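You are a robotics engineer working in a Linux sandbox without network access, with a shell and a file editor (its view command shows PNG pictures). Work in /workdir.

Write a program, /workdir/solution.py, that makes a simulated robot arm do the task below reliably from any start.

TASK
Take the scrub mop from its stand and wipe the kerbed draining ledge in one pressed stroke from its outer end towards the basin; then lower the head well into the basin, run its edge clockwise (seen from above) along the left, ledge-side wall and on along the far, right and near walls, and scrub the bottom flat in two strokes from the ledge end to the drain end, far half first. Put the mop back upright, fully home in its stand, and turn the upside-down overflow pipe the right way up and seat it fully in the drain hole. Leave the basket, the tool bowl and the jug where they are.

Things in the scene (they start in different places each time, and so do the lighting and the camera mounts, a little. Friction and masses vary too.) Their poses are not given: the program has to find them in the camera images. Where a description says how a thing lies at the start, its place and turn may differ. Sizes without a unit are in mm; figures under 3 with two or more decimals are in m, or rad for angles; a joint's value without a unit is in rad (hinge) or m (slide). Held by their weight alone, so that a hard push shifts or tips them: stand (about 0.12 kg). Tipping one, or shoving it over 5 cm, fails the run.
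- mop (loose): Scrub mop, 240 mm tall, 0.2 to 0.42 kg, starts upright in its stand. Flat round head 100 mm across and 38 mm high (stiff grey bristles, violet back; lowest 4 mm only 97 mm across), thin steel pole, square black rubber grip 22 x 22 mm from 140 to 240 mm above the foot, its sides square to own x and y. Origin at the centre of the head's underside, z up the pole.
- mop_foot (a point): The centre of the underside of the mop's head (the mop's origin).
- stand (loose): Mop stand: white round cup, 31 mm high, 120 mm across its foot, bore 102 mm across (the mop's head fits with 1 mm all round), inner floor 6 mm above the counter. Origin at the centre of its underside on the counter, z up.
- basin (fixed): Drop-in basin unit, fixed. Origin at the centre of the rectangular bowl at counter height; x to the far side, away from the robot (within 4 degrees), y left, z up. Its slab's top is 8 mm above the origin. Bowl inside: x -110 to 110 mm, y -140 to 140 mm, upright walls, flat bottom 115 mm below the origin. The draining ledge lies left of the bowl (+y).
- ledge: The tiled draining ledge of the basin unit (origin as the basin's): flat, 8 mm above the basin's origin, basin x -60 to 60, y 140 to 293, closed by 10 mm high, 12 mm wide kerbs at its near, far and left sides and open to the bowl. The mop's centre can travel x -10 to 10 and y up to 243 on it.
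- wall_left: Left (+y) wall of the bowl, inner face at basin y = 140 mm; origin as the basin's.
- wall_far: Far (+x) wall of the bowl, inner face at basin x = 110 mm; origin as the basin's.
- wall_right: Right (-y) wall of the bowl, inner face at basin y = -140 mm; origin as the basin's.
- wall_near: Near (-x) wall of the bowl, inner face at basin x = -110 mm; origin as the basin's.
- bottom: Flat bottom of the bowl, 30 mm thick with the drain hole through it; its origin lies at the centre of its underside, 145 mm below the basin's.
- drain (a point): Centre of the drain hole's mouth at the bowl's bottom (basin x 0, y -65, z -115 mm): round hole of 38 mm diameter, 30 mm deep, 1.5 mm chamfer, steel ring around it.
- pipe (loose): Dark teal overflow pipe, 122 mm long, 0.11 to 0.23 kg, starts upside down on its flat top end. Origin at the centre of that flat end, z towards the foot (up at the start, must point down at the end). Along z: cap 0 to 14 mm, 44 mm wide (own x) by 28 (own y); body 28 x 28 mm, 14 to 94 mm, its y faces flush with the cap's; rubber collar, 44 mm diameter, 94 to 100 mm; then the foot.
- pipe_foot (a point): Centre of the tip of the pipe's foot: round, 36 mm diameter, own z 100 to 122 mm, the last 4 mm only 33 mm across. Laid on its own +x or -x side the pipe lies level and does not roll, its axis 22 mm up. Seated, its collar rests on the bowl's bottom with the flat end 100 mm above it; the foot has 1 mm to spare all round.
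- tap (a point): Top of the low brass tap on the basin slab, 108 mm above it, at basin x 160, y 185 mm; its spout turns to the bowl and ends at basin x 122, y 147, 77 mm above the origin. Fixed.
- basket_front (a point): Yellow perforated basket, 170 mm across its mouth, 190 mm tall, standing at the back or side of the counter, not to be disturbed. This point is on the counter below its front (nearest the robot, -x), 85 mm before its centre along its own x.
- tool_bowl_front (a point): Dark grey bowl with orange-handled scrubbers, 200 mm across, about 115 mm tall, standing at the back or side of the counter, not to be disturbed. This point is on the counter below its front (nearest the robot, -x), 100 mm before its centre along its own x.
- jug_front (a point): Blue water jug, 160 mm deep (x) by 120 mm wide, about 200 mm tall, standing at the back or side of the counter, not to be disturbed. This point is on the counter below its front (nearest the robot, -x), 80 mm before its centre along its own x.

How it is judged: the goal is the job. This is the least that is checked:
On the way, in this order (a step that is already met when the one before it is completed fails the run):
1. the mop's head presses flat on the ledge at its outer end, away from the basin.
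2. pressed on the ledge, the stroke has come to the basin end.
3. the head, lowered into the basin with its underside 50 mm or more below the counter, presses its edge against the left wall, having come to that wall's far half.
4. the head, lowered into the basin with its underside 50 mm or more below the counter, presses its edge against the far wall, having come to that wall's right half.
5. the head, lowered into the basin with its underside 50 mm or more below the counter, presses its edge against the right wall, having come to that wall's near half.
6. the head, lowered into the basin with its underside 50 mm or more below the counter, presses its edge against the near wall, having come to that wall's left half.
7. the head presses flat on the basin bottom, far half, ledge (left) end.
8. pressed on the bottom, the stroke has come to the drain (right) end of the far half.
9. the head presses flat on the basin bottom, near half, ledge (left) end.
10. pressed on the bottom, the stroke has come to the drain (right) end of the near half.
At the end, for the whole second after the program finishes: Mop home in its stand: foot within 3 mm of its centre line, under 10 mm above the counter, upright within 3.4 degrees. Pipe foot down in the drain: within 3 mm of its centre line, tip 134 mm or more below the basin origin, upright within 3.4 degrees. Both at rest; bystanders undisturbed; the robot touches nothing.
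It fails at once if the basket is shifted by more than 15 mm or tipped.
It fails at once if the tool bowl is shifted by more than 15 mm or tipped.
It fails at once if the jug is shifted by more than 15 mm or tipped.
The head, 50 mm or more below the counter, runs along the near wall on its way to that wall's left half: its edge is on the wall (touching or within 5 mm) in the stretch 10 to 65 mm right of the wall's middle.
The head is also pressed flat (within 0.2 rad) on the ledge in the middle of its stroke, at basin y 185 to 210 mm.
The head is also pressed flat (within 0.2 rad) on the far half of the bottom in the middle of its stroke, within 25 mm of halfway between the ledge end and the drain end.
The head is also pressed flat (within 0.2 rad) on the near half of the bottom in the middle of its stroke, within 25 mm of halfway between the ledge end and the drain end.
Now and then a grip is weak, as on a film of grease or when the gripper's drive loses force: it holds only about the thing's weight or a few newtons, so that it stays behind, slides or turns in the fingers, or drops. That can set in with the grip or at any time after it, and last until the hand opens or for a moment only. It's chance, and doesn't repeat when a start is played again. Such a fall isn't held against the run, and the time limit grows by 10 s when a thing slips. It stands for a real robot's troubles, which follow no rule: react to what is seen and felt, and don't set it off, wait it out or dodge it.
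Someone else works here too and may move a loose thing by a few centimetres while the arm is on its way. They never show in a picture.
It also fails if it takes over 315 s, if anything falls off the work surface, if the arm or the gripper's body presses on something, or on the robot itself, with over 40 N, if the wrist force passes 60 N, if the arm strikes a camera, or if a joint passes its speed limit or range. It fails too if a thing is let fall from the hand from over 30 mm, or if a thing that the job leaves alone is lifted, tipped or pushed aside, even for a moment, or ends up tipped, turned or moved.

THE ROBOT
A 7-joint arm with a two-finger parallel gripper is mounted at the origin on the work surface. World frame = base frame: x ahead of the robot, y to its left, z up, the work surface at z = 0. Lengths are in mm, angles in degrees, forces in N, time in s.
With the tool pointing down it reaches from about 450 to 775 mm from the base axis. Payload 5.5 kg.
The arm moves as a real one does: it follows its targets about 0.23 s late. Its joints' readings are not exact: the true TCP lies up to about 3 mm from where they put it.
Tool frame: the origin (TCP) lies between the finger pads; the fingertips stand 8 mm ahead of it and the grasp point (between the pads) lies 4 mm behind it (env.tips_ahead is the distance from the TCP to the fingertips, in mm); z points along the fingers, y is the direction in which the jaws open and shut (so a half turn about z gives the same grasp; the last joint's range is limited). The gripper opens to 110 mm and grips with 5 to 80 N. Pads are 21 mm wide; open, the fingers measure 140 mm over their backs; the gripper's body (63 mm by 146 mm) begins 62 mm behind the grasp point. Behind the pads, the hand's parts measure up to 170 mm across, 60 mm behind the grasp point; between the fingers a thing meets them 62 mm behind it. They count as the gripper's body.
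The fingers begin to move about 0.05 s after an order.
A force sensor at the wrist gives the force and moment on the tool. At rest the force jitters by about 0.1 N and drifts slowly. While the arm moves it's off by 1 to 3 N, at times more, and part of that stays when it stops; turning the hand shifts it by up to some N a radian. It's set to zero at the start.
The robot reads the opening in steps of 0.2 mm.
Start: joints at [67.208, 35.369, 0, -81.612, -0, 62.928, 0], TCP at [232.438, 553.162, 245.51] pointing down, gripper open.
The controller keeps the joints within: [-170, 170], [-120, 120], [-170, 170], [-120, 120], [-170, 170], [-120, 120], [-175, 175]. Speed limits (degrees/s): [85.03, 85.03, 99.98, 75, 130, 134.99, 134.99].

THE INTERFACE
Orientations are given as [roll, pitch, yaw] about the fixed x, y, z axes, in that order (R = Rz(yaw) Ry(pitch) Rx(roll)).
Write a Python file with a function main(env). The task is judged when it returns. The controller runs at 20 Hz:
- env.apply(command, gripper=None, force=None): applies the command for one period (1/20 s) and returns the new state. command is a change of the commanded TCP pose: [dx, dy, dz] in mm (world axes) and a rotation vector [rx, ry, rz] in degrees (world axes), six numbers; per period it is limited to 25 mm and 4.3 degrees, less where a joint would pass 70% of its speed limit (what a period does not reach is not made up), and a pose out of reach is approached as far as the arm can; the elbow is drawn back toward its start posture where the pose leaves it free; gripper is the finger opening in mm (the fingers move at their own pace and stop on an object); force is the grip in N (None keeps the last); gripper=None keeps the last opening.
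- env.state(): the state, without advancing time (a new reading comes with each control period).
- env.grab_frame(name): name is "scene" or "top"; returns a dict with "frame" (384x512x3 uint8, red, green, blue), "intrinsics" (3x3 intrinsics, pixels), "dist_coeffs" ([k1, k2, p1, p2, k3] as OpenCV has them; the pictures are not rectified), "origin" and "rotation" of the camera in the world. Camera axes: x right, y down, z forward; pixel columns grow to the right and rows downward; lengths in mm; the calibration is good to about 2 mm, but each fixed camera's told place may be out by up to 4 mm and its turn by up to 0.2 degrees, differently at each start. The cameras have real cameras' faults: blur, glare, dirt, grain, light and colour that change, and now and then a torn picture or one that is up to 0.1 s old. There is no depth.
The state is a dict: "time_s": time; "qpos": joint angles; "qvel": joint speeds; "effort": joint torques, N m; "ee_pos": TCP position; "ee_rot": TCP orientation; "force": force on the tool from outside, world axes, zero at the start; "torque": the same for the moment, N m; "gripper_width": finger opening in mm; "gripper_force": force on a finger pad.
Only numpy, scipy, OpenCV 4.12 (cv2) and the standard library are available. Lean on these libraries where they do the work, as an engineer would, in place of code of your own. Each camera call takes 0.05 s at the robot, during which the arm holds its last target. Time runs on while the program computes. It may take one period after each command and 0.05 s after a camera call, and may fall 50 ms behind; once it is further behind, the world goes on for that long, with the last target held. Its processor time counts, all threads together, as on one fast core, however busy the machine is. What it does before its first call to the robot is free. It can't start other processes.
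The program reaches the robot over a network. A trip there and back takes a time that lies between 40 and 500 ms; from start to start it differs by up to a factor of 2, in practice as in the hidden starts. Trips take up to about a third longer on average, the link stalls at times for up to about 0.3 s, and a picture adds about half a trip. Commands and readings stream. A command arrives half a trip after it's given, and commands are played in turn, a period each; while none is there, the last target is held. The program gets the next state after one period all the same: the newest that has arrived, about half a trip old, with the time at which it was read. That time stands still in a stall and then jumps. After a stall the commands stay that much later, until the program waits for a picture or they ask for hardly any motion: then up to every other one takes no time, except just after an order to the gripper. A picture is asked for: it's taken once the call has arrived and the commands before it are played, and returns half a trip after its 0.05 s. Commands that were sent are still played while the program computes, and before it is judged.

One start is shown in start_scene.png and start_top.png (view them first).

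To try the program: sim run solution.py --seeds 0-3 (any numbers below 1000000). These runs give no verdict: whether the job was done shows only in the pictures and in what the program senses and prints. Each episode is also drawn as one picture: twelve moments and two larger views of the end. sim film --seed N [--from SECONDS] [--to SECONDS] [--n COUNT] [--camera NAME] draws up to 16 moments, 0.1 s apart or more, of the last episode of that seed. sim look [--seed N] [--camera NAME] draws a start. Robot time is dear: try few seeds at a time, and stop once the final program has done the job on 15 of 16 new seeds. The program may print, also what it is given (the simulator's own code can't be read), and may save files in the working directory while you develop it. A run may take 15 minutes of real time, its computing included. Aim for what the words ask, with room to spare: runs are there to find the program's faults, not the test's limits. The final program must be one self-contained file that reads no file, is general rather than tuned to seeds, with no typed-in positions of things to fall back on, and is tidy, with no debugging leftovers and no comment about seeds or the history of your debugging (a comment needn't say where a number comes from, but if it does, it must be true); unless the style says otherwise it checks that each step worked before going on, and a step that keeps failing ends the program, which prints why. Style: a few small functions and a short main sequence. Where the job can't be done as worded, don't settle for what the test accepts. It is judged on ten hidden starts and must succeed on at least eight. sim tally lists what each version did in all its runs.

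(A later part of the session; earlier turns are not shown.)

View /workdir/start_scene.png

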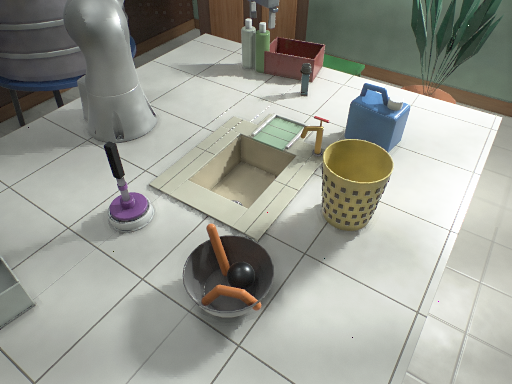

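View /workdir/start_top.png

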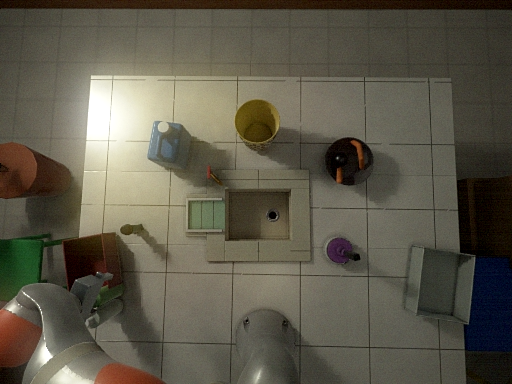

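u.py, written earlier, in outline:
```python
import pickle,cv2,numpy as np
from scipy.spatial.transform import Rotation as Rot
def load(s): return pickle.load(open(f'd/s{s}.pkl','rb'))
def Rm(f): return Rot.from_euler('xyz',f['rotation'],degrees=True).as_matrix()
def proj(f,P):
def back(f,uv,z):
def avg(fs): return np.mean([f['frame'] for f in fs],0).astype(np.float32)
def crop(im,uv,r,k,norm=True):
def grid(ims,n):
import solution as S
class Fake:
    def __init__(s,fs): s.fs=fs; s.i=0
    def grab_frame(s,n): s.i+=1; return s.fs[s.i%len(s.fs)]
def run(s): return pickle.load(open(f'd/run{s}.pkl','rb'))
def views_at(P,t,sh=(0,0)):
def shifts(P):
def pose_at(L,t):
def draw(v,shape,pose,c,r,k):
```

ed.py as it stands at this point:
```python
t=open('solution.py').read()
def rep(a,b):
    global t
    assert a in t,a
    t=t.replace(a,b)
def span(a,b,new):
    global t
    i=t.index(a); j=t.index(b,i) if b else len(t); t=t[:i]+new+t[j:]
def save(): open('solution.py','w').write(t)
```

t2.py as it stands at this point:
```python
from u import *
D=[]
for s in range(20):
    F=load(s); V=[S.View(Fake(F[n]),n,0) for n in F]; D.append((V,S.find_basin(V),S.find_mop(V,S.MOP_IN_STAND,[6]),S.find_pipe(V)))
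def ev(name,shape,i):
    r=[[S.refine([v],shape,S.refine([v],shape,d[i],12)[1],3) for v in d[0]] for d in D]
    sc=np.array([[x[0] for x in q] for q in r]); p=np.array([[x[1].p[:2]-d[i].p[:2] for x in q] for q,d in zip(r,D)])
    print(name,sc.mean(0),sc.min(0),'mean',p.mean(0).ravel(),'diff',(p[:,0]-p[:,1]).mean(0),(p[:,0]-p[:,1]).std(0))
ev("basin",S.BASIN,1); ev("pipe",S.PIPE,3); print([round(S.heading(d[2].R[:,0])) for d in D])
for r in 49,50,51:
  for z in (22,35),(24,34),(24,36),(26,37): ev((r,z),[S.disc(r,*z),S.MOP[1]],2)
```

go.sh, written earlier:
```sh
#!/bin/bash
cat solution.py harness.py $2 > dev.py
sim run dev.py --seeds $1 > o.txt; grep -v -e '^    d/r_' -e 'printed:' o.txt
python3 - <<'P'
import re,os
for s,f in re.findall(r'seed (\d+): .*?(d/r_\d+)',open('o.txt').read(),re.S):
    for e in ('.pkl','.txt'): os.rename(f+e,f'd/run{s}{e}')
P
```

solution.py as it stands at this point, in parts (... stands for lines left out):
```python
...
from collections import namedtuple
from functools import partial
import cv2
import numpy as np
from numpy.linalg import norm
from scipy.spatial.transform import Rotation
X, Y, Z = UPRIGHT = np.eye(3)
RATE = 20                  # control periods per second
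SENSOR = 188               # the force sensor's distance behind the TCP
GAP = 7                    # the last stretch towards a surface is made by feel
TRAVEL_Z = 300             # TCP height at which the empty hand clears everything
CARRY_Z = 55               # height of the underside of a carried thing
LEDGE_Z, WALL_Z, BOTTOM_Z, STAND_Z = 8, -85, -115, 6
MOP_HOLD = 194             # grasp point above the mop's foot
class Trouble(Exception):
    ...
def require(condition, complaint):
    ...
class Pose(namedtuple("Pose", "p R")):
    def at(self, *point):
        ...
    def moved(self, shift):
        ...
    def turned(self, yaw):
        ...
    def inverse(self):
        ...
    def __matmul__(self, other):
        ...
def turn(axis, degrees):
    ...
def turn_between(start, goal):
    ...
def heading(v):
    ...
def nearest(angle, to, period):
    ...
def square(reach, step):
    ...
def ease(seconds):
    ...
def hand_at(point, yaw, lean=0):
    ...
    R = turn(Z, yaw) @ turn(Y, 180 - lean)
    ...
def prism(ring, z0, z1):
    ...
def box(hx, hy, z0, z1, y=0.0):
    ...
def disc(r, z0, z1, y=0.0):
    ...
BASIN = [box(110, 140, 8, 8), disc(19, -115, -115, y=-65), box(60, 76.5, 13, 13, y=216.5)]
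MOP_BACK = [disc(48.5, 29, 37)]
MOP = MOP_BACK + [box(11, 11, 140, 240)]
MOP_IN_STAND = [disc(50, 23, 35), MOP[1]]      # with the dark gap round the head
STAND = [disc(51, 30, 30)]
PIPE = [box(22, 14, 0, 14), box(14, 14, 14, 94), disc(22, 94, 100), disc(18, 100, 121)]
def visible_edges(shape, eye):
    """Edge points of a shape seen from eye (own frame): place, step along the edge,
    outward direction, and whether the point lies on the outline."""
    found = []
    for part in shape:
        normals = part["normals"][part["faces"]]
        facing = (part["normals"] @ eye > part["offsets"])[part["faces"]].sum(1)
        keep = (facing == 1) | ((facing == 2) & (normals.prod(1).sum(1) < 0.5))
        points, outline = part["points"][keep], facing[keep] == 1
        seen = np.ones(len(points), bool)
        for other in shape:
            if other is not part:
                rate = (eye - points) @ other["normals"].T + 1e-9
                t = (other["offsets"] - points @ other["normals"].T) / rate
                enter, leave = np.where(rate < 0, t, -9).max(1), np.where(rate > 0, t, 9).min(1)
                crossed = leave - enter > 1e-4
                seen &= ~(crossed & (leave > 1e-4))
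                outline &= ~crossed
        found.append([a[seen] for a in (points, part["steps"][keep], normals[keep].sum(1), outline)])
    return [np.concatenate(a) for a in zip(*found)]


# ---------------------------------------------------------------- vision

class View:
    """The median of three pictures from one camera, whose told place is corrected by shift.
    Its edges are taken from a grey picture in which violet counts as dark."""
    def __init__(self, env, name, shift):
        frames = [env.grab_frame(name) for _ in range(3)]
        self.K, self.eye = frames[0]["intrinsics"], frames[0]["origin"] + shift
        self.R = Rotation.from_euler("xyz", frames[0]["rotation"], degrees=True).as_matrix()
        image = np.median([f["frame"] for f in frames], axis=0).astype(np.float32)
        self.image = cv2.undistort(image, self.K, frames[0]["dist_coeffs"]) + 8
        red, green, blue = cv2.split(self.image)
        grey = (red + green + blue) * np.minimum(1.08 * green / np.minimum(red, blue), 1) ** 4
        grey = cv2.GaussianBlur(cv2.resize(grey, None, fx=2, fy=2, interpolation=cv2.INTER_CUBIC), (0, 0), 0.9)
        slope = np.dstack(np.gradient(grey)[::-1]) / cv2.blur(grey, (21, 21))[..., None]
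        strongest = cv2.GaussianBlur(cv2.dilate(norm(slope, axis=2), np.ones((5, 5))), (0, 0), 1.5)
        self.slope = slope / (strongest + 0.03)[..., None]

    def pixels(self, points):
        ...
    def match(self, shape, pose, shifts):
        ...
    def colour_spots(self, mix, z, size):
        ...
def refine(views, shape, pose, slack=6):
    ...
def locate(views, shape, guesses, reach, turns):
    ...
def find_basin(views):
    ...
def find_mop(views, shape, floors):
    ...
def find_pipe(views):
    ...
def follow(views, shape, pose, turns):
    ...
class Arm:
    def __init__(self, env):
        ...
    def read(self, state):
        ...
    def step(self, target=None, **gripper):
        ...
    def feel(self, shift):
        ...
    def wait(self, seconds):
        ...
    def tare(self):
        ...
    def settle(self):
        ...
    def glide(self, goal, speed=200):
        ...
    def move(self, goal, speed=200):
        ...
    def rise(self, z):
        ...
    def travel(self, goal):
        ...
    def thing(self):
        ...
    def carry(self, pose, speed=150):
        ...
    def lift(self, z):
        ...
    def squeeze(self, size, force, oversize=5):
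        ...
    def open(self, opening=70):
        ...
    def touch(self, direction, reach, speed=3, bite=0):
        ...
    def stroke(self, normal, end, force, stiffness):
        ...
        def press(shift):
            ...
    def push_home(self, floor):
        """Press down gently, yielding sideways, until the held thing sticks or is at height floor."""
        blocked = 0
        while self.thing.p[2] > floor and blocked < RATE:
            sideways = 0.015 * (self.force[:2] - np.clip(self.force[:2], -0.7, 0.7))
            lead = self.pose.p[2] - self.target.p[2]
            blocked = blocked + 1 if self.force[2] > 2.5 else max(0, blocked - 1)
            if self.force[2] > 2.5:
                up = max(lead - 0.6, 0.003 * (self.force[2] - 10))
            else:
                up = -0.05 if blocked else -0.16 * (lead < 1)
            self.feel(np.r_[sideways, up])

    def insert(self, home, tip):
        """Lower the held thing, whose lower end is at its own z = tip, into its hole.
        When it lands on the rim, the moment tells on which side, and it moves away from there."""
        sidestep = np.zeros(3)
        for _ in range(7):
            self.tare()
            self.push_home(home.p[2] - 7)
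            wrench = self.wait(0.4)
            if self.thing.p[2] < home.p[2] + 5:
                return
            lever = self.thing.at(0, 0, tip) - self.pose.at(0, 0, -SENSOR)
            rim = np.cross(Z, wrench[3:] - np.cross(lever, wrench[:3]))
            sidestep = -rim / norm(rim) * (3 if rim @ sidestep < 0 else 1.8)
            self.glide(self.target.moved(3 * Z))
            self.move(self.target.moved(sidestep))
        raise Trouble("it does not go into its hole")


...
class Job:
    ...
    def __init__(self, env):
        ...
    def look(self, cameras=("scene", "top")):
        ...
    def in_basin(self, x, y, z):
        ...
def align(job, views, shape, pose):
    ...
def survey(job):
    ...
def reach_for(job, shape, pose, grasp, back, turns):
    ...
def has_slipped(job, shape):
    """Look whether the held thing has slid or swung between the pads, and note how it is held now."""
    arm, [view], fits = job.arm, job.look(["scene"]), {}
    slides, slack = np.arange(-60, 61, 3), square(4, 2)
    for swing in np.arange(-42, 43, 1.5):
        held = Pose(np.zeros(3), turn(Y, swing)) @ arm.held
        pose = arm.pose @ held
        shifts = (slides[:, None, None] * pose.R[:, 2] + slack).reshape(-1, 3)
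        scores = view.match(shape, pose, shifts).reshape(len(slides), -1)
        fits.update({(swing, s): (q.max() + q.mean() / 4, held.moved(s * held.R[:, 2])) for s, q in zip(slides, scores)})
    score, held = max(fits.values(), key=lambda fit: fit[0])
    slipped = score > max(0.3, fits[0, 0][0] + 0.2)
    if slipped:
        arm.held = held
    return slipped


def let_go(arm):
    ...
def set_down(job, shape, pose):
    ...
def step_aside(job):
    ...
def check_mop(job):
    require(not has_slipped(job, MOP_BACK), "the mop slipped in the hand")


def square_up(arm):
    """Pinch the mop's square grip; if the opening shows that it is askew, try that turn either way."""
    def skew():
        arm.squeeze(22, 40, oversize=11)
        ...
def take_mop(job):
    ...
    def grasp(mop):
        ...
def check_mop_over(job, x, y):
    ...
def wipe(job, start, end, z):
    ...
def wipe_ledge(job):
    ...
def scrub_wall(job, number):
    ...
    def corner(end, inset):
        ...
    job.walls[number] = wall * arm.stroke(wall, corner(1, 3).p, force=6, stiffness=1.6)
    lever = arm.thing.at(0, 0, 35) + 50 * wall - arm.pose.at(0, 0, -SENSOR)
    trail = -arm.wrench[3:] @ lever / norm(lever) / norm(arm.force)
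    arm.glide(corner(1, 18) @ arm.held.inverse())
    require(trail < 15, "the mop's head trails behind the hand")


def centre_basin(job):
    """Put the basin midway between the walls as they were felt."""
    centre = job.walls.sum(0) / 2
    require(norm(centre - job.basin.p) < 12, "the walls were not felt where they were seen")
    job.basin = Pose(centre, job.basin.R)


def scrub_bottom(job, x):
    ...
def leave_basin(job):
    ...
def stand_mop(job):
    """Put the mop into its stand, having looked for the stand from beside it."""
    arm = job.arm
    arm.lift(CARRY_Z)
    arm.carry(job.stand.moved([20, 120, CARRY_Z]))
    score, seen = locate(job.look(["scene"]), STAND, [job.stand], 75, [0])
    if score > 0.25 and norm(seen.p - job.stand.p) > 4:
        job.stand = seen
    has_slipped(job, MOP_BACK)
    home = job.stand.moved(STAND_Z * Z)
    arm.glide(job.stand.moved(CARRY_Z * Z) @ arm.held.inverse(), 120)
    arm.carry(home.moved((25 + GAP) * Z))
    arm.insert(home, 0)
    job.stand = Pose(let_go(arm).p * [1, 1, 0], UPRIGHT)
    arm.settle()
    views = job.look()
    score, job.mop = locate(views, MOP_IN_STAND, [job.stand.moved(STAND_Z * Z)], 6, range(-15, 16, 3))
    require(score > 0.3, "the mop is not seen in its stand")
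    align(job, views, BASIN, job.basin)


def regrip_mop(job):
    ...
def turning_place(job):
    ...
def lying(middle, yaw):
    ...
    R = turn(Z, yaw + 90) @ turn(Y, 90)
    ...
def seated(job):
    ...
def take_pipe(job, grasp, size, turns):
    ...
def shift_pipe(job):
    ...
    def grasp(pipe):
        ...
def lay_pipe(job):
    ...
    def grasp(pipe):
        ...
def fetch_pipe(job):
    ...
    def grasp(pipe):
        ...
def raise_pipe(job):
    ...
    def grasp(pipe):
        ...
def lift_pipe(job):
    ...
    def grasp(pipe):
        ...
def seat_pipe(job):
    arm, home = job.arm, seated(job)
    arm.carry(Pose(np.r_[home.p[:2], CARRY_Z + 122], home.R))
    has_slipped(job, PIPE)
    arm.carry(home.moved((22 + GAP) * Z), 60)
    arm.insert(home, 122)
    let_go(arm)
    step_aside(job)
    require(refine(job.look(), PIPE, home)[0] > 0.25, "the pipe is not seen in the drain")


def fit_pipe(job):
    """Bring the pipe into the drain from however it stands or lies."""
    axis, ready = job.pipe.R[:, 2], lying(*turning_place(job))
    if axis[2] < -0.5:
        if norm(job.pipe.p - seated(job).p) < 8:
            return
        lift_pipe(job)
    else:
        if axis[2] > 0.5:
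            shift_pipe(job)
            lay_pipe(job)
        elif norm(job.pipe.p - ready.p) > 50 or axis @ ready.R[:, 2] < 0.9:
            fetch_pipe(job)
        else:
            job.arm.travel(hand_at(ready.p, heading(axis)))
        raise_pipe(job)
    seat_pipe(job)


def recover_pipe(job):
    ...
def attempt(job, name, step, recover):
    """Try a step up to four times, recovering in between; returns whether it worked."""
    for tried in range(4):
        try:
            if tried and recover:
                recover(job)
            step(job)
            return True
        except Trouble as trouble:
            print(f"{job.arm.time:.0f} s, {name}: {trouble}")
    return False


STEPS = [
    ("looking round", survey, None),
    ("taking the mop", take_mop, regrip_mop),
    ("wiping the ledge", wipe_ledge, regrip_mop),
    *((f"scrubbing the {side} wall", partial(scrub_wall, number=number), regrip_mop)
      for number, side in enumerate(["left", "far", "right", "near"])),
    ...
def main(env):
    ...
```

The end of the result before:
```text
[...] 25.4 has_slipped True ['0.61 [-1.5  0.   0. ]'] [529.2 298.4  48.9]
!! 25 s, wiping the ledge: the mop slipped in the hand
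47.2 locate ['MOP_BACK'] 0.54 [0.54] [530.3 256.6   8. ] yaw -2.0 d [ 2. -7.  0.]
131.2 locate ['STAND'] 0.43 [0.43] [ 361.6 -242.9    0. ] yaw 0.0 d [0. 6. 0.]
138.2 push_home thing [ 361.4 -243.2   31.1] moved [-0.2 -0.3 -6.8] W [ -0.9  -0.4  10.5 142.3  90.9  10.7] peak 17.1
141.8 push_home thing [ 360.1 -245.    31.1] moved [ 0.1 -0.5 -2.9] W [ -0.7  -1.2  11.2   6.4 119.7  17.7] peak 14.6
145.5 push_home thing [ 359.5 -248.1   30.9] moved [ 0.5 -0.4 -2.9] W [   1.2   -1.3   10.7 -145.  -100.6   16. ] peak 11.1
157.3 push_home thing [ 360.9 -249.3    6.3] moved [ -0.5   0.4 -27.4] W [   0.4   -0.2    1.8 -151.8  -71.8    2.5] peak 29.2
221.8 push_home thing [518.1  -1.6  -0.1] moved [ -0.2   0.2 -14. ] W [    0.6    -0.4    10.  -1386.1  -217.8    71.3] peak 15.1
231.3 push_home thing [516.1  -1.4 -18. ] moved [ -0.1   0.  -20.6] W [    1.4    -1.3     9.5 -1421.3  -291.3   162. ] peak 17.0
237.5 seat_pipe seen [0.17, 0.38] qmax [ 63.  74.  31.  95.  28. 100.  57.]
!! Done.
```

```bash
cd /workdir; for s in 2 3 4 5 6 7 8 9 10 11 12; do echo -n "$s: "; grep has_slipped d/run$s.txt | sed -E "s/.*\['([0-9.-]+) \[(.*) +0\. *\]'\].*/\1(\2)/" | tr -s ' ' | tr '\n' ' '; echo; done; grep -h "squeeze" d/run{2,3,4,5,6,7,8,9,10,11,12}.txt | awk '{printf "%s ",$4} $1<17{print ""}'; echo; sed -n 6,24p d/run12.txt; grep "'PIPE" d/run9.txt d/run8.txt; python3 - <<'E'
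from u import *
L,P=run(12); dump(L,28,34,8)
L,P=run(9); dump(L,173,175,4)
for s in range(2,13):
    L,P=run(s); b,sh=shifts(P); 
    import re
    f=[float(x) for x in re.search(r'centre_basin basin \[(.*?)\]',open(f'd/run{s}.txt').read()).group(1).split()] if 'centre_basin' in open(f'd/run{s}.txt').read() else None
    pl=[float(x) for x in re.findall(r'place (\S+)',open(f'd/run{s}.txt').read())][1:5]
    print(s,(pl[1]-pl[3])/2-b.p@b.R[:,0],(pl[0]-pl[2])/2-b.p@b.R[:,1])
E
```

```text
2: 0.58( 1.5 -1.5 ) 0.47( 1.5 -3. ) 0.63( 0. -3. ) 0.58(-1.5 -3. ) 0.61(-1.5 -1.5 ) 0.47( 0. -3. ) 0.64( 0. -3. ) 0.45( 1.5 -1.5 ) 0.58(0. 3.) 0.47(-1.5 1.5 ) 
3: 0.59( 0. -1.5 ) 0.46( 1.5 -7.5 ) 0.66( 0. -6. ) 0.61( 0. -4.5 ) 0.57( 0. -4.5 ) 0.58( 0. -4.5 ) 0.61( 0. -3. ) 0.51( 6. -7.5 ) 0.51(0. 1.5) 0.43(-1.5 3. ) 
4: 0.60( 1.5 -1.5 ) 0.58(1.5 0. ) 0.63(0. 0.) 0.59(0. 0.) 0.58(0. 0.) 0.54(0. 0.) 0.57(1.5 0. ) 0.49( 7.5 -4.5 ) 0.49(-1.5 4.5 ) 0.42(-1.5 1.5 ) 
5: 0.58( 1.5 -1.5 ) 0.58( 1.5 -4.5 ) 0.61( 1.5 -3. ) 0.52(-1.5 -3. ) 0.49( 0. -4.5 ) 0.49( 0. -3. ) 0.60( 0. -3. ) 0.59(1.5 0. ) 0.54(-1.5 3. ) 0.42(-1.5 4.5 ) 
6: 0.54(1.5 0. ) 0.38( 0. -1.5 ) 0.20( 0. -1.5 ) 0.07( 6. -3. ) 0.03(-3. -4.5 ) 0.03( 9. -9. ) 0.47( 0. -1.5 ) 0.49( 4.5 -1.5 ) 0.48(0. 3.) 0.35(1.5 0. ) 
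7: 0.61(0. 0.) 0.48( 3. -3. ) 0.54( 1.5 -3. ) 0.39( 1.5 -1.5 ) 0.58( 1.5 -1.5 ) 0.44( 0. -4.5 ) 0.58( 1.5 -1.5 ) 0.46( 6. -4.5 ) 0.50(0. 3.) 0.38(-1.5 1.5 ) 
8: 0.61(-3. 1.5 ) 0.37( 0. -4.5 ) 0.64(-1.5 -3. ) 0.57(-3. -1.5 ) 0.53(-3. 0. ) 0.48(-4.5 -1.5 ) 0.59(-3. 0. ) 0.45( 6. -9. ) 0.47( 7.5 -9. ) 0.48(0. 1.5) 
9: 0.62( 1.5 -1.5 ) 0.65(0. 0.) 0.66( 0. -1.5 ) 0.54(0. 0.) 0.56(0. 0.) 0.62(0. 0.) 0.60(0. 0.) 0.52(-1.5 3. ) 0.55(-3. 7.5 ) 0.41(-3. 3. ) 
10: 0.59( 1.5 -1.5 ) 0.41( 1.5 -4.5 ) 0.63( 1.5 -3. ) 0.45( 1.5 -1.5 ) 0.52( 1.5 -3. ) 0.49( 1.5 -3. ) 0.63( 1.5 -3. ) 0.50( 1.5 -4.5 ) 0.43(0. 1.5) 0.45(-1.5 3. ) 
11: 0.61(0. 0.) 0.63( 0. -4.5 ) 0.70( 0. -4.5 ) 0.59(-1.5 -1.5 ) 0.55(-1.5 -3. ) 0.57(-1.5 -3. ) 0.66( 0. -1.5 ) 0.49(7.5 1.5) 0.53( 1.5 -1.5 ) 0.49(-1.5 1.5 ) 
12: 0.66( 1.5 -1.5 ) 0.61(-1.5 0. ) 0.62(-1.5 -1.5 ) 0.61( 1.5 -1.5 ) 0.60( 1.5 -1.5 ) 0.65(0. 0.) 0.58(0. 3.) 0.56(0. 1.5) 0.58(-1.5 3. ) 0.64(0. 4.5) 0.58( 4.5 -9. ) 0.56( 4.5 -4.5 ) 0.46(-1.5 3. ) 
22.8 
22.0 35.4 27.8 27.8 21.7 
21.5 35.4 28.7 28.0 21.7 
21.5 35.4 27.8 27.8 22.8 
22.0 35.4 27.8 27.8 27.6 
23.7 22.6 35.4 27.8 28.0 24.4 
22.4 21.7 35.4 27.8 27.8 22.4 
21.7 35.4 27.8 27.8 22.8 
22.4 35.4 28.0 28.0 25.8 
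22.8 22.0 35.4 28.2 28.0 21.7 
21.5 35.4 27.8 27.8 23.3 
22.6 22.8 22.0 35.4 27.8 27.8 
9.8 locate ['MOP_IN_STAND'] 0.72 [0.64, 0.8] [ 361.8 -248.1    6. ] yaw -30.0 d [0.2 0.7 0. ]
14.3 squeeze w 23.3 F [-0.2  0.1 -1.4] peak 2.1
18.4 squeeze w 22.6 F [ 0.1  0.2 -2.6] peak 2.5
18.4 locate ['MOP_BACK'] 0.56 [0.56] [ 360.5 -244.8    6. ] yaw -30.0 d [-1.  4.  0.]
20.2 has_slipped False ['0.66 [ 1.5 -1.5  0. ]'] [ 361.5 -248.8   54.8]
25.4 has_slipped True ['0.61 [-1.5  0.   0. ]'] [529.2 298.4  48.9]
!! 25 s, wiping the ledge: the mop slipped in the hand
27.6 has_slipped False ['0.62 [-1.5 -1.5  0. ]'] [528.1 263.8  55.9]
35.8 set_down qmax [26. 38.  1. 86.  1. 64. 29.]
38.7 locate ['MOP'] 0.30 [0.46, 0.16] [530.6 256.4   8. ] yaw -2.0 d [ 2.4 -7.2  0. ]
43.1 squeeze w 22.8 F [ 0.   0.1 -0.4] peak 0.7
47.2 squeeze w 22.0 F [0.4 0.3 0.1] peak 0.9
47.2 locate ['MOP_BACK'] 0.54 [0.54] [530.3 256.6   8. ] yaw -2.0 d [ 2. -7.  0.]
49.0 has_slipped False ['0.61 [ 1.5 -1.5  0. ]'] [528.1 263.5  56.8]
49.0 take_mop qmax [36. 38. 14. 86. 10. 67. 60.]
50.9 has_slipped False ['0.60 [ 1.5 -1.5  0. ]'] [529.3 298.4  56.9]
58.7 stroke F min 6.7 mean 11.2 max 14.3 peak 14.3 place -8.0 len 90 twist 8
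60.6 has_slipped False ['0.65 [0. 0. 0.]'] [481.7 137.2  27.5]
69.3 stroke F min 5.5 mean 6.1 max 6.8 peak 6.8 place 174.6 len 109 twist 17
d/run9.txt:0.0 locate ['PIPE'] 0.59 [0.48, 0.69] [432.9 477.7   0. ] yaw -223.7 axis [0. 0. 1.]
d/run9.txt:132.4 locate ['PIPE'] 0.61 [0.48, 0.75] [412.8 466.3   0. ] yaw -223.7 d [-20.1 -11.4   0. ]
d/run9.txt:134.6 locate ['PIPE'] 0.54 [0.48, 0.61] [411.9 466.3   0. ] yaw -223.7 d [-0.8 -0.   0. ]
d/run9.txt:150.1 locate ['PIPE'] 0.44 [0.25, 0.64] [398.  396.3   0. ] yaw -245.0 d [ 1.2 -0.6  0. ]
d/run9.txt:170.1 locate ['PIPE'] 0.30 [0.32, 0.28] [420.6 345.1  22. ] yaw -245.0 d [-0.7  0.8  0. ]
d/run9.txt:180.6 locate ['PIPE'] 0.59 [0.72, 0.45] [421.2 344.8  22. ] yaw -243.0 axis [-0.5  0.9  0. ]
d/run9.txt:191.8 locate ['PIPE'] 0.33 [0.36, 0.31] [422.  342.6  22. ] yaw -243.0 d [ 0.9 -2.2  0. ]
d/run8.txt:0.0 locate ['PIPE'] 0.60 [0.43, 0.76] [473.2 475.6   0. ] yaw -245.0 axis [0. 0. 1.]
d/run8.txt:135.8 locate ['PIPE'] 0.44 [0.47, 0.41] [481.8 488.8   0. ] yaw -245.0 d [ 8.7 13.2  0. ]
d/run8.txt:137.8 locate ['PIPE'] 0.48 [0.48, 0.47] [482.2 488.7   0. ] yaw -245.0 d [ 0.3 -0.2  0. ]
d/run8.txt:153.9 locate ['PIPE'] 0.36 [0.01, 0.72] [371.2 431.5   0. ] yaw -240.8 d [0. 1. 0.]
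d/run8.txt:171.6 locate ['PIPE'] 0.37 [0.34, 0.39] [403.1 375.9  22. ] yaw -240.8 d [ 3.6 -4.   0. ]
/set_down 28.38 [528.1 263.5 251.9] [-0.1  0.4 -2.3] [-0.01 -0.01 -0.01] 22.6 80
/set_down 28.77 [528.2 263.6 245.6] [ 0.5  0.7 -1.1] [-0.01 -0.01 -0.02] 22.6 80
/set_down 29.18 [528.1 263.6 218.9] [-0.7 -0.2 -2.5] [-0.01 -0.01 -0.02] 22.6 80
/set_down 29.57 [528.1 263.6 211.2] [-0.4  0.5 -2.4] [-0.02 -0.02 -0.02] 22.6 80
/set_down 29.98 [528.1 263.5 210.9] [-0.2  0.4 -2.4] [-0.02 -0.01 -0.02] 22.6 80
/set_down 30.38 [528.1 263.5 210.3] [-0.3  0.3 -2.4] [-0.01 -0.02 -0.02] 22.6 80
/set_down 30.77 [528.1 263.5 209.1] [-0.3  0.4 -2.4] [-0.01 -0.02 -0.02] 22.6 80
/set_down 31.18 [528.1 263.5 207.9] [-0.2  0.6 -2.2] [-0.02 -0.01 -0.03] 22.6 80
/set_down 31.57 [528.1 263.5 206.7] [-0.4  0.2 -2.2] [-0.01 -0.02 -0.02] 22.6 80
/set_down 31.98 [528.1 263.5 205.5] [-0.2  0.2 -2.2] [-0.02 -0.02 -0.02] 22.6 80
/set_down 32.38 [528.1 263.6 204.3] [-0.2  0.2 -2.4] [-0.01 -0.01 -0.01] 22.6 80
/set_down 32.77 [528.1 263.6 203.1] [-0.3  0.3 -2.3] [-0.01 -0.01 -0.01] 22.6 80
/set_down 33.17 [528.1 263.6 201.9] [ 0.   0.3 -2.6] [-0.01 -0.   -0.01] 22.6 80
/set_down 33.58 [528.1 263.6 200.7] [-0.2  0.3 -2.5] [-0.01 -0.01 -0.01] 22.6 80
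/set_down 33.98 [528.1 263.6 199.5] [-0.1  0.3 -2.4] [-0.01 -0.01 -0.01] 22.6 80
/raise_pipe 173.03 [399.  392.1  21.3] [-0.5  0.3 -0.2] [-0.95 -0.46  0.01] 80.0 0
/raise_pipe/squeeze 173.23 [399.  392.2  21.2] [-0.4  0.3 -0.1] [-0.95 -0.47  0.  ] 58.5 0
/raise_pipe/squeeze 173.43 [398.9 392.2  21.2] [-0.5  0.2 -0.1] [-0.95 -0.46  0.01] 41.4 0
/raise_pipe/squeeze 173.63 [399.  392.2  21.2] [-0.5  0.2 -0.1] [-0.96 -0.46  0.01] 33.4 0
/raise_pipe/squeeze 173.82 [399.  392.2  21.2] [-0.2  0.4  0.2] [-0.91 -0.47 -0.02] 27.8 30
/raise_pipe/squeeze 174.03 [399.  392.2  21.2] [-0.3  0.3  0.1] [-0.92 -0.47 -0.01] 28.0 17
 174.23 [399.  392.2  21.2] [-0.3  0.2  0.1] [-0.93 -0.48 -0.01] 28.0 17
 174.43 [399.  392.1  21.2] [-0.4  0.2 -0.1] [-0.96 -0.46  0.01] 62.0 0
 174.63 [399.  392.2  21.2] [-0.5  0.2 -0.2] [-0.96 -0.47 -0.  ] 69.9 0
 174.82 [398.9 392.1  25.9] [-0.  -0.1 -1. ] [-1.   -0.48  0.01] 69.9 0
2 -0.7122380327481324 -1.0065259353210934
3 1.341857749455869 0.6865986518613241
4 5.7227974280406215 -1.183850778478785
5 1.8276163427622123 0.7623858137037871
6 3.8469073210899296 -0.1821007486011723
7 3.4543821381672615 -0.23809422248697842
8 0.17278038912343163 0.667122368637429
9 -1.0809779735515122 -1.020359760587418
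10 0.4975248126470433 -1.4959771809270705
11 6.559804006381796 1.0921602202068925
12 -0.6676668733132374 -0.5014668633874066
```

```bash
cd /workdir; python3 - <<'E'
from ed import *
rep("GAP = 7  ","GAP = 9  ")
rep("np.arange(-60, 61, 3), square(4, 2)","np.arange(-60, 61, 3), square(8 if shape is PIPE else 6, 2)")
rep("np.arange(-42, 43, 1.5)","range(-42, 43, 2)")
rep("""        red, green, blue = cv2.split(self.image)
""","""        red, green, blue = cv2.split(self.image / np.median(self.image[100:300:4, 100:400:4], axis=(0, 1)))
""")
rep("from a grey picture in which","from a white-balanced grey picture in which")
rep("""            self.feel(np.r_[sideways, up])
""","""            self.feel(np.r_[sideways, up])
        return blocked >= RATE
""")
rep('''sticks or is at height floor."""''','''is stopped or is at height floor.
        Returns whether it was stopped."""''')
rep('''moves away from there."""''','''moves away from there.
        Returns whether a firm end stop was felt."""''')
rep("            self.push_home(home.p[2] - 7)","            stopped = self.push_home(home.p[2] - GAP)")
rep("""home.p[2] + 5:
                return
""","""home.p[2] + 5:
                return stopped
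""")
span("    score, seen = locate(job.look([\"scene\"]), STAND","    home = job.stand",'''    has_slipped(job, MOP_BACK)
    views = job.look(["scene"])
    align(job, views, MOP_BACK, arm.thing)
    score, seen = locate(views, STAND, [job.stand], 75, [0])
    if score > 0.25 and norm(seen.p - job.stand.p) > 8:
        job.stand = seen
''')
span("    arm.insert(home, 122)","def fit_pipe",'''    stopped = arm.insert(home, 122)
    let_go(arm)
    require(stopped, "the pipe's seat was not felt")
    step_aside(job)
    require(refine(job.look(["scene"]), PIPE[:2], home)[0] > 0.12, "the pipe is not seen in the drain")


def feels_seated(job):
    """Touch the top of the pipe standing at the drain with the shut fingers, and note its height."""
    arm, above = job.arm, hand_at(seated(job).p + 42 * Z, 90)
    arm.travel(above)
    arm.open(8)
    arm.move(above, 120)
    arm.tare()
    arm.touch(-Z, 38)
    job.pipe.p[2] = arm.pose.p[2] - job.env.tips_ahead
    arm.move(above.moved(60 * Z))
    return job.pipe.p[2] < seated(job).p[2] + 3


''')
rep("norm(job.pipe.p - seated(job).p) < 8:","norm((job.pipe.p - seated(job).p)[:2]) < 10 and feels_seated(job):")
save()
E
python3 - <<'E'
from u import *
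L,P=run(6); b,sh=shifts(P); I=[]
for t,n,f in P:
    if n=='scene' and 20<t<112:
        v=S.View(Fake([f]),'',sh[0]); m=pose_at(L,t)@S.hand_at(194*S.Z,0).inverse(); print(t,S.refine([v],S.MOP_BACK,m,9)[0], v.image[tuple(v.pixels(m.at(20,-20,37))[::-1].astype(int))]); I.append(draw(v,S.MOP_BACK,m,(0,0,60),48,4))
cv2.imwrite('a.png',grid(I,4))
E
python3 t2.py | head -3
cat > inj.py <<'E'
def inject(s,k):
    key=round(abs(s.pics[0][2]['origin'][0]),1)
    if 'gripper' in k: s.g=k['gripper']
    if 'force' in k: s.f=k['force']
    for e in PLAN.get(key,[]):
        if 't' not in e and s.log and s.g==0 and e['when'](s,s.log[-1][3]['ee_pos']):
            e['t']=s.t; OUT.append('!! %.1f inject'%s.t); return dict(e['do'])
        if 't' in e and 'done' not in e and s.t>e['t']+e.get('for',1e9):
            e['done']=1
            if s.g==0: return dict(gripper=0,force=s.f)
    return k
def K(seed): return round(abs(pickle.load(open(f'd/s{seed}.pkl','rb'))['scene'][0]['origin'][0]),1)
E
cp inj.py inj1.py; cat >> inj1.py <<'E'
STEPS[1:-1]=[]
D={'do':dict(gripper=32),'for':.4}
PLAN={K(2):[dict(D,when=lambda s,p:s.tag=='/lay_pipe' and p[2]>60 and abs(s.log[-1][3]['ee_rot'][1])<20)],
      K(3):[dict(D,when=lambda s,p:'seat_pipe' in s.tag and p[1]<260)],
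      K(4):[dict(D,when=lambda s,p:'seat_pipe' in s.tag and p[2]<40)],
      K(5):[dict(D,when=lambda s,p:s.tag=='/raise_pipe' and p[2]>115)]}
E
./go.sh 2-5 inj1.py; for s in 2 3 4 5; do echo == $s; sed -n '/inject/,$p' d/run$s.txt; done
```

View /workdir/a.png

```text
21.7083 0.40050976402477356 [76. 60. 78.]
23.5667 0.5092926111763478 [78. 59. 80.]
28.8917 0.34840092162840725 [ 95.  80. 102.]
38.6333 0.17371113887167963 [165. 156. 167.]
80.75 0.018434283595974436 [115. 105. 118.]
93.65 0.024847757226027844 [115. 108. 114.]
105.775 0.03446093527694425 [133. 117. 136.]
110.9 0.40277830739090514 [91. 69. 90.]
110.9 0.3931371482018883 [90. 71. 92.]
basin [0.53 0.51] [0.44 0.38] mean [-0.28 -0.95  0.15  0.47] diff [-0.42 -1.42] [4.49 3.4 ]
pipe [0.58 0.69] [0.37 0.59] mean [ 0.47 -0.28 -0.17 -0.07] diff [ 0.65 -0.2 ] [5.06 5.07]
[-27, -9, -42, -24, -18, -36, -15, -12, -30, -15, -12, -21, -30, -15, -21, -6, -36, -6, 36, -9]
seed 2: ran (96.78 s, 10.24 s of it while the program computed)
  peaks (forces smoothed over 0.04 s; joint_speed as a share of its limit): {'wrist_N': 14.91, 'joint_speed': 0.69}; upsets: ['pipe was moved 19 mm at 8.1 s']
    36 s, fitting the pipe: it slipped out of the hand
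    Done.
seed 3: ran (91.45 s, 29.6 s of it while the program computed)
  peaks (forces smoothed over 0.04 s; joint_speed as a share of its limit): {'wrist_N': 11.13, 'joint_speed': 0.7}; upsets: ['pipe was moved 25 mm at 6.3 s']
    58 s, fitting the pipe: it slipped out of the hand
    63 s, fitting the pipe: the pipe cannot be seen
    72 s, fitting the pipe: the pipe cannot be seen
    81 s, fitting the pipe: the pipe cannot be seen
    Stopped: fitting the pipe keeps failing.
seed 4: stopped at 58.51 s: the force at the wrist passed 60 N (58.51 s, 6.77 s of it while the program computed)
  peaks (forces smoothed over 0.04 s; joint_speed as a share of its limit): {'wrist_N': 61.57, 'joint_speed': 0.68}
seed 5: ran (140.98 s, 16.85 s of it while the program computed)
  peaks (forces smoothed over 0.04 s; joint_speed as a share of its limit): {'wrist_N': 11.39, 'joint_speed': 0.68}
    61 s, fitting the pipe: it slipped out of the hand
    Done.
seed 2 drawn, picture: /workdir/pics/film_44_2.png
seed 3 drawn, picture: /workdir/pics/film_44_3.png
seed 4 drawn, picture: /workdir/pics/film_44_4.png
seed 5 drawn, picture: /workdir/pics/film_44_5.png
4 run
== 2
!! 34.9 inject
!! 36 s, fitting the pipe: it slipped out of the hand
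42.1 locate ['PIPE'] 0.56 [0.68, 0.44] [420.1 366.   22. ] yaw -246.0 axis [-0.4  0.9  0. ]
53.1 locate ['PIPE'] 0.33 [0.29, 0.37] [419.6 365.1  22. ] yaw -246.0 d [-0.5 -0.9  0. ]
57.1 squeeze w 28.0 F [ 0.1 -0.   0.1] peak 0.3
61.1 raise_pipe qmax [ 63.  68.  34.  99.  32.  97. 123.]
64.8 has_slipped False ['0.52 [0. 3. 0.]'] [518.1 -32.2 176.9]
74.9 push_home thing [518.1 -32.4   3.3] moved [ -0.1  -0.1 -12.6] W [   -0.7     0.8    11.4 -1308.9    79.3   -87.7] peak 11.6
79.6 push_home thing [516.4 -33.1  -0.7] moved [-0.  -0.1 -6.7] W [   -0.7     0.9    11.  -1238.8   132.3  -107.1] peak 10.5
88.9 push_home thing [514.1 -34.3 -18.3] moved [  0.5   0.1 -20.3] W [    0.9    -0.6    10.8 -1494.1    96.8   131.9] peak 15.2
95.1 seat_pipe seen [0.25] qmax [63. 74. 30. 95. 30. 97. 58.]
!! Done.
== 3
!! 57.6 inject
!! 58 s, fitting the pipe: it slipped out of the hand
62.9 locate ['PIPE'] 0.30 [0.26, 0.34] [421.7 151.2   7. ] yaw 0.0 axis [ 0.  0. -1.]
!! 63 s, fitting the pipe: the pipe cannot be seen
72.2 locate ['PIPE'] 0.29 [0.25, 0.33] [421.  151.3   7. ] yaw 3.0 axis [ 0.  0. -1.]
!! 72 s, fitting the pipe: the pipe cannot be seen
81.5 locate ['PIPE'] 0.29 [0.25, 0.32] [421.9 151.    7. ] yaw 0.0 axis [ 0.  0. -1.]
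!! 81 s, fitting the pipe: the pipe cannot be seen
!! Stopped: fitting the pipe keeps failing.
== 4
!! 57.9 inject
== 5
!! 52.4 inject
53.4 raise_pipe qmax [ 69.  70.  34.  93.  31.  99. 122.]
57.2 has_slipped False ['0.13 [7.5 1.5 0. ]'] [543.9  -8.  177. ]
!! 61 s, fitting the pipe: it slipped out of the hand
66.3 locate ['PIPE'] 0.35 [0.35, 0.36] [605.1  27.7 -93. ] yaw -228.0 axis [-0.7  0.7  0. ]
80.3 locate ['PIPE'] 0.18 [0.1, 0.26] [608.3  25.9 -93. ] yaw -258.0 d [ 3.2 -1.8  0. ]
84.4 squeeze w 27.8 F [0.  0.1 0.1] peak 1.2
89.9 has_slipped False ['0.32 [0. 0. 0.]'] [439.  377.5  55. ]
96.9 set_down qmax [ 48.  54.   3.  87.   3.  45. 110.]
96.9 fetch_pipe qmax [ 49.  66.  19.  96.   9.  71. 110.]
101.6 locate ['PIPE'] 0.27 [0.17, 0.37] [437.9 375.5  22. ] yaw -243.9 d [-1.  -2.2  0. ]
105.7 squeeze w 27.8 F [ 0.1  0.3 -0.4] peak 1.3
109.6 raise_pipe qmax [ 61.  83.  69. 111.  50. 100. 110.]
113.3 has_slipped False ['0.30 [-7.5  4.5  0. ]'] [543.9  -8.1 177. ]
124.9 push_home thing [544.   -8.7  -1.4] moved [  0.1  -0.5 -17.4] W [    0.     -0.5     9.7 -1303.2    -4.3    33.4] peak 7.8
133.1 push_home thing [543.4 -10.1 -16.4] moved [  0.1  -0.  -17.5] W [    0.2     0.1     9.5 -1492.4    26.2    10.3] peak 10.8
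139.2 seat_pipe seen [0.19] qmax [ 61.  75.  29.  90.  29. 100.  60.]
!! Done.
```

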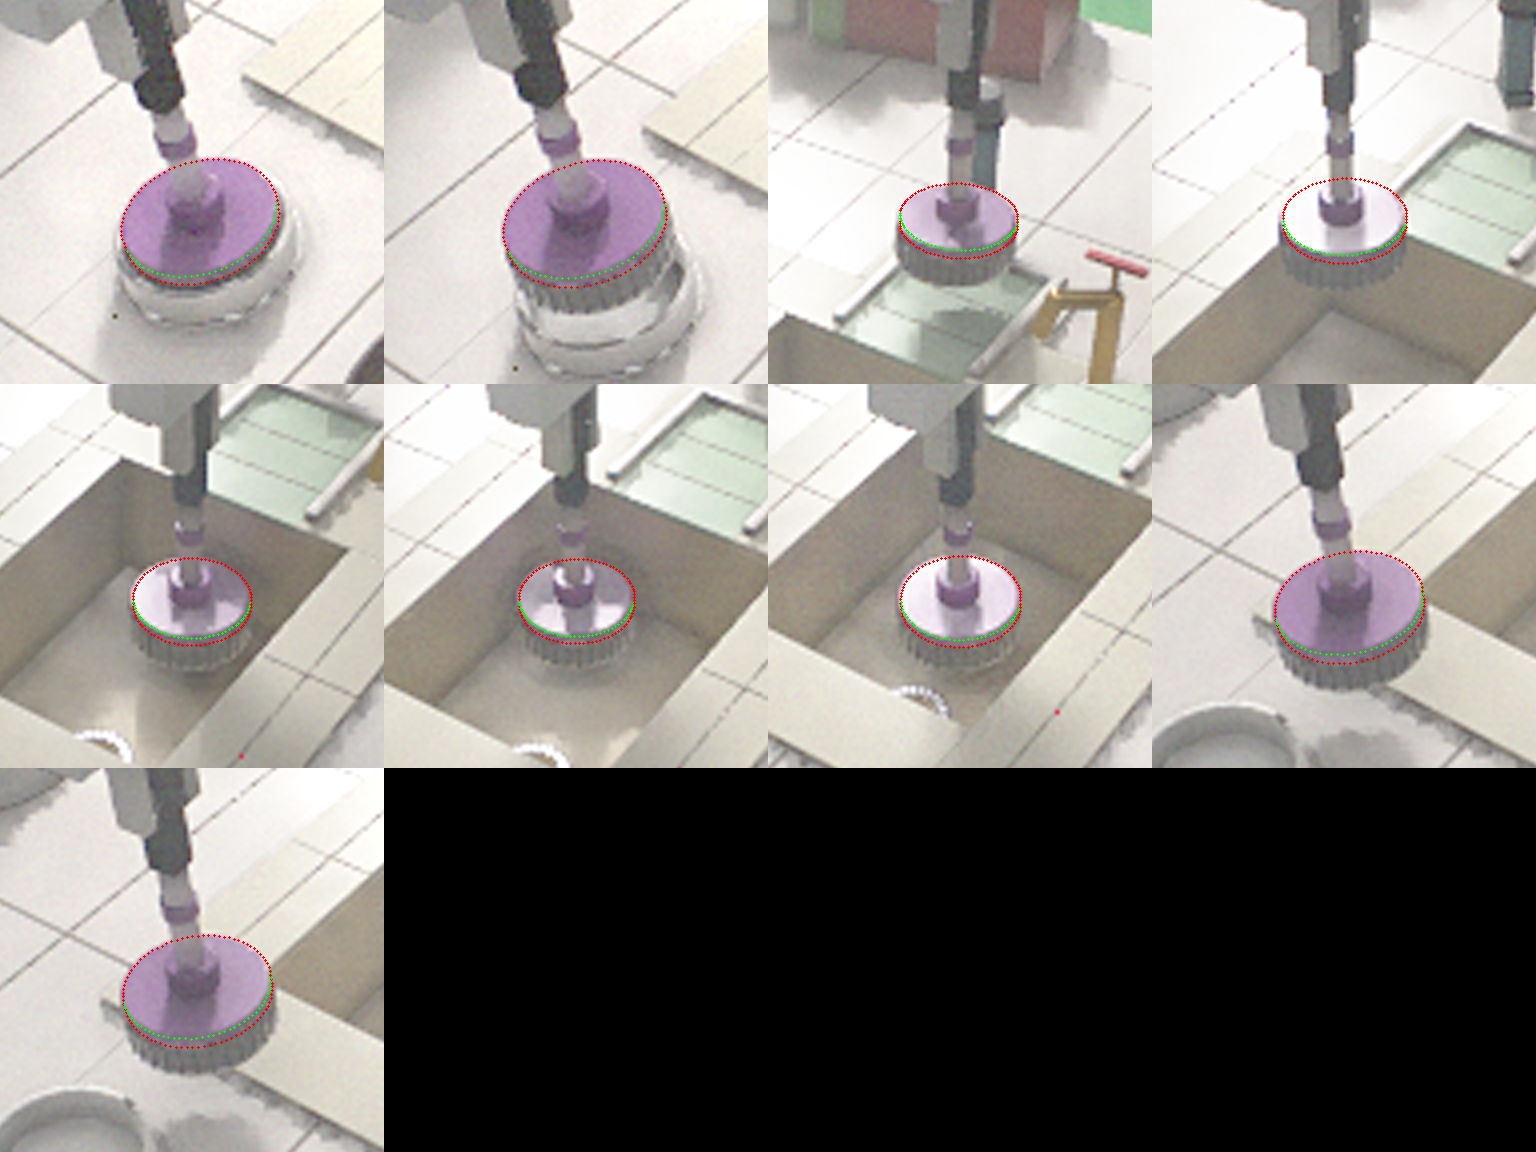

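```bash
cd /workdir; python3 - <<'E'
from u import *
I=[]
L,P=run(3); V=views_at(P,63); I+=[crop(v.image,v.pixels(np.array([480,150,0.])),50,5) for v in V]
L,P=run(5); V=views_at(P,66); I+=[crop(v.image,v.pixels(np.array([540,50,0.])),50,5) for v in V]
for t,n,f in P:
    if round(t) in (57,113): I.append(crop(f['frame'].astype(np.float32),proj(f,[544,-8,110]),35.72,7)[:500,:500])
cv2.imwrite('a.png',grid(I,3)); dump(L,52,61,8)
E
```

View /workdir/a.png

```text
/raise_pipe 52.03 [415.2 424.2 105.8] [-0.   0.4 -1.2] [ 0.36 -0.11 -0.  ] 27.8 30
/raise_pipe 52.43 [416.2 424.  115.6] [ 0.1  1.3 -1.8] [ 0.93 -0.03 -0.  ] 27.8 30
/raise_pipe 52.83 [416.1 424.2 122. ] [-0.6  0.6 -0.5] [1.01 0.   0.  ] 32.0 0
/raise_pipe 53.23 [415.7 424.3 123.9] [-0.2  0.3 -2.4] [1.32 0.   0.01] 27.6 30
/seat_pipe 53.63 [415.7 424.2 124.1] [-0.1  0.5 -2.4] [ 1.34 -0.01  0.01] 27.6 30
/seat_pipe 54.02 [419.5 411.7 124.1] [ 0.   1.  -2.5] [1.36 0.01 0.  ] 27.6 30
/seat_pipe 54.42 [432.6 368.9 124.1] [ 0.8  0.9 -2.3] [1.36 0.01 0.01] 27.6 30
/seat_pipe 54.83 [453.  300.1 124.1] [-6.5  2.8 -0.5] [ 1.54  1.53 -0.72] 27.6 30
/seat_pipe 55.23 [471.3 237.7 124.1] [-0.9  4.6 -2.3] [ 1.72  0.21 -0.12] 27.8 30
/seat_pipe 55.63 [495.1 158.1 124.1] [-6.5  0.7  1.1] [ 1.28  1.02 -0.52] 27.6 31
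/seat_pipe 56.02 [517.9  81.5 124.1] [-0.2  0.3 -2.4] [ 1.26 -0.04  0.01] 27.6 29
/seat_pipe 56.43 [535.   22.3 124.2] [ 0.  -0.  -2.6] [ 1.25 -0.04  0.02] 27.6 29
/seat_pipe 56.83 [542.8  -5.2 124.2] [ 0.2 -0.3 -2.3] [ 1.26 -0.04  0.02] 27.6 29
/seat_pipe 58.75 [543.9  -9.  124.1] [-0.2  0.6 -2.5] [ 1.28 -0.03  0.01] 27.6 29
/seat_pipe 59.15 [543.9  -9.  121.9] [-0.1  0.4 -2.1] [ 1.27 -0.03  0.01] 27.6 29
/seat_pipe 59.54 [544.   -9.  107.4] [ 0.   0.2 -2.3] [ 1.27 -0.03  0.02] 27.6 29
/seat_pipe 59.94 [544.   -9.   79.8] [-0.1  0.5 -2.3] [ 1.27 -0.03  0.01] 27.6 29
/seat_pipe 60.35 [544.   -9.   44.1] [ 0.3 -0.3 -2.1] [ 1.28 -0.01  0.  ] 27.6 29
/seat_pipe 60.74 [544.   -9.    9.6] [ 0.4  0.1 -2. ] [ 1.27 -0.03  0.01] 27.6 29
```

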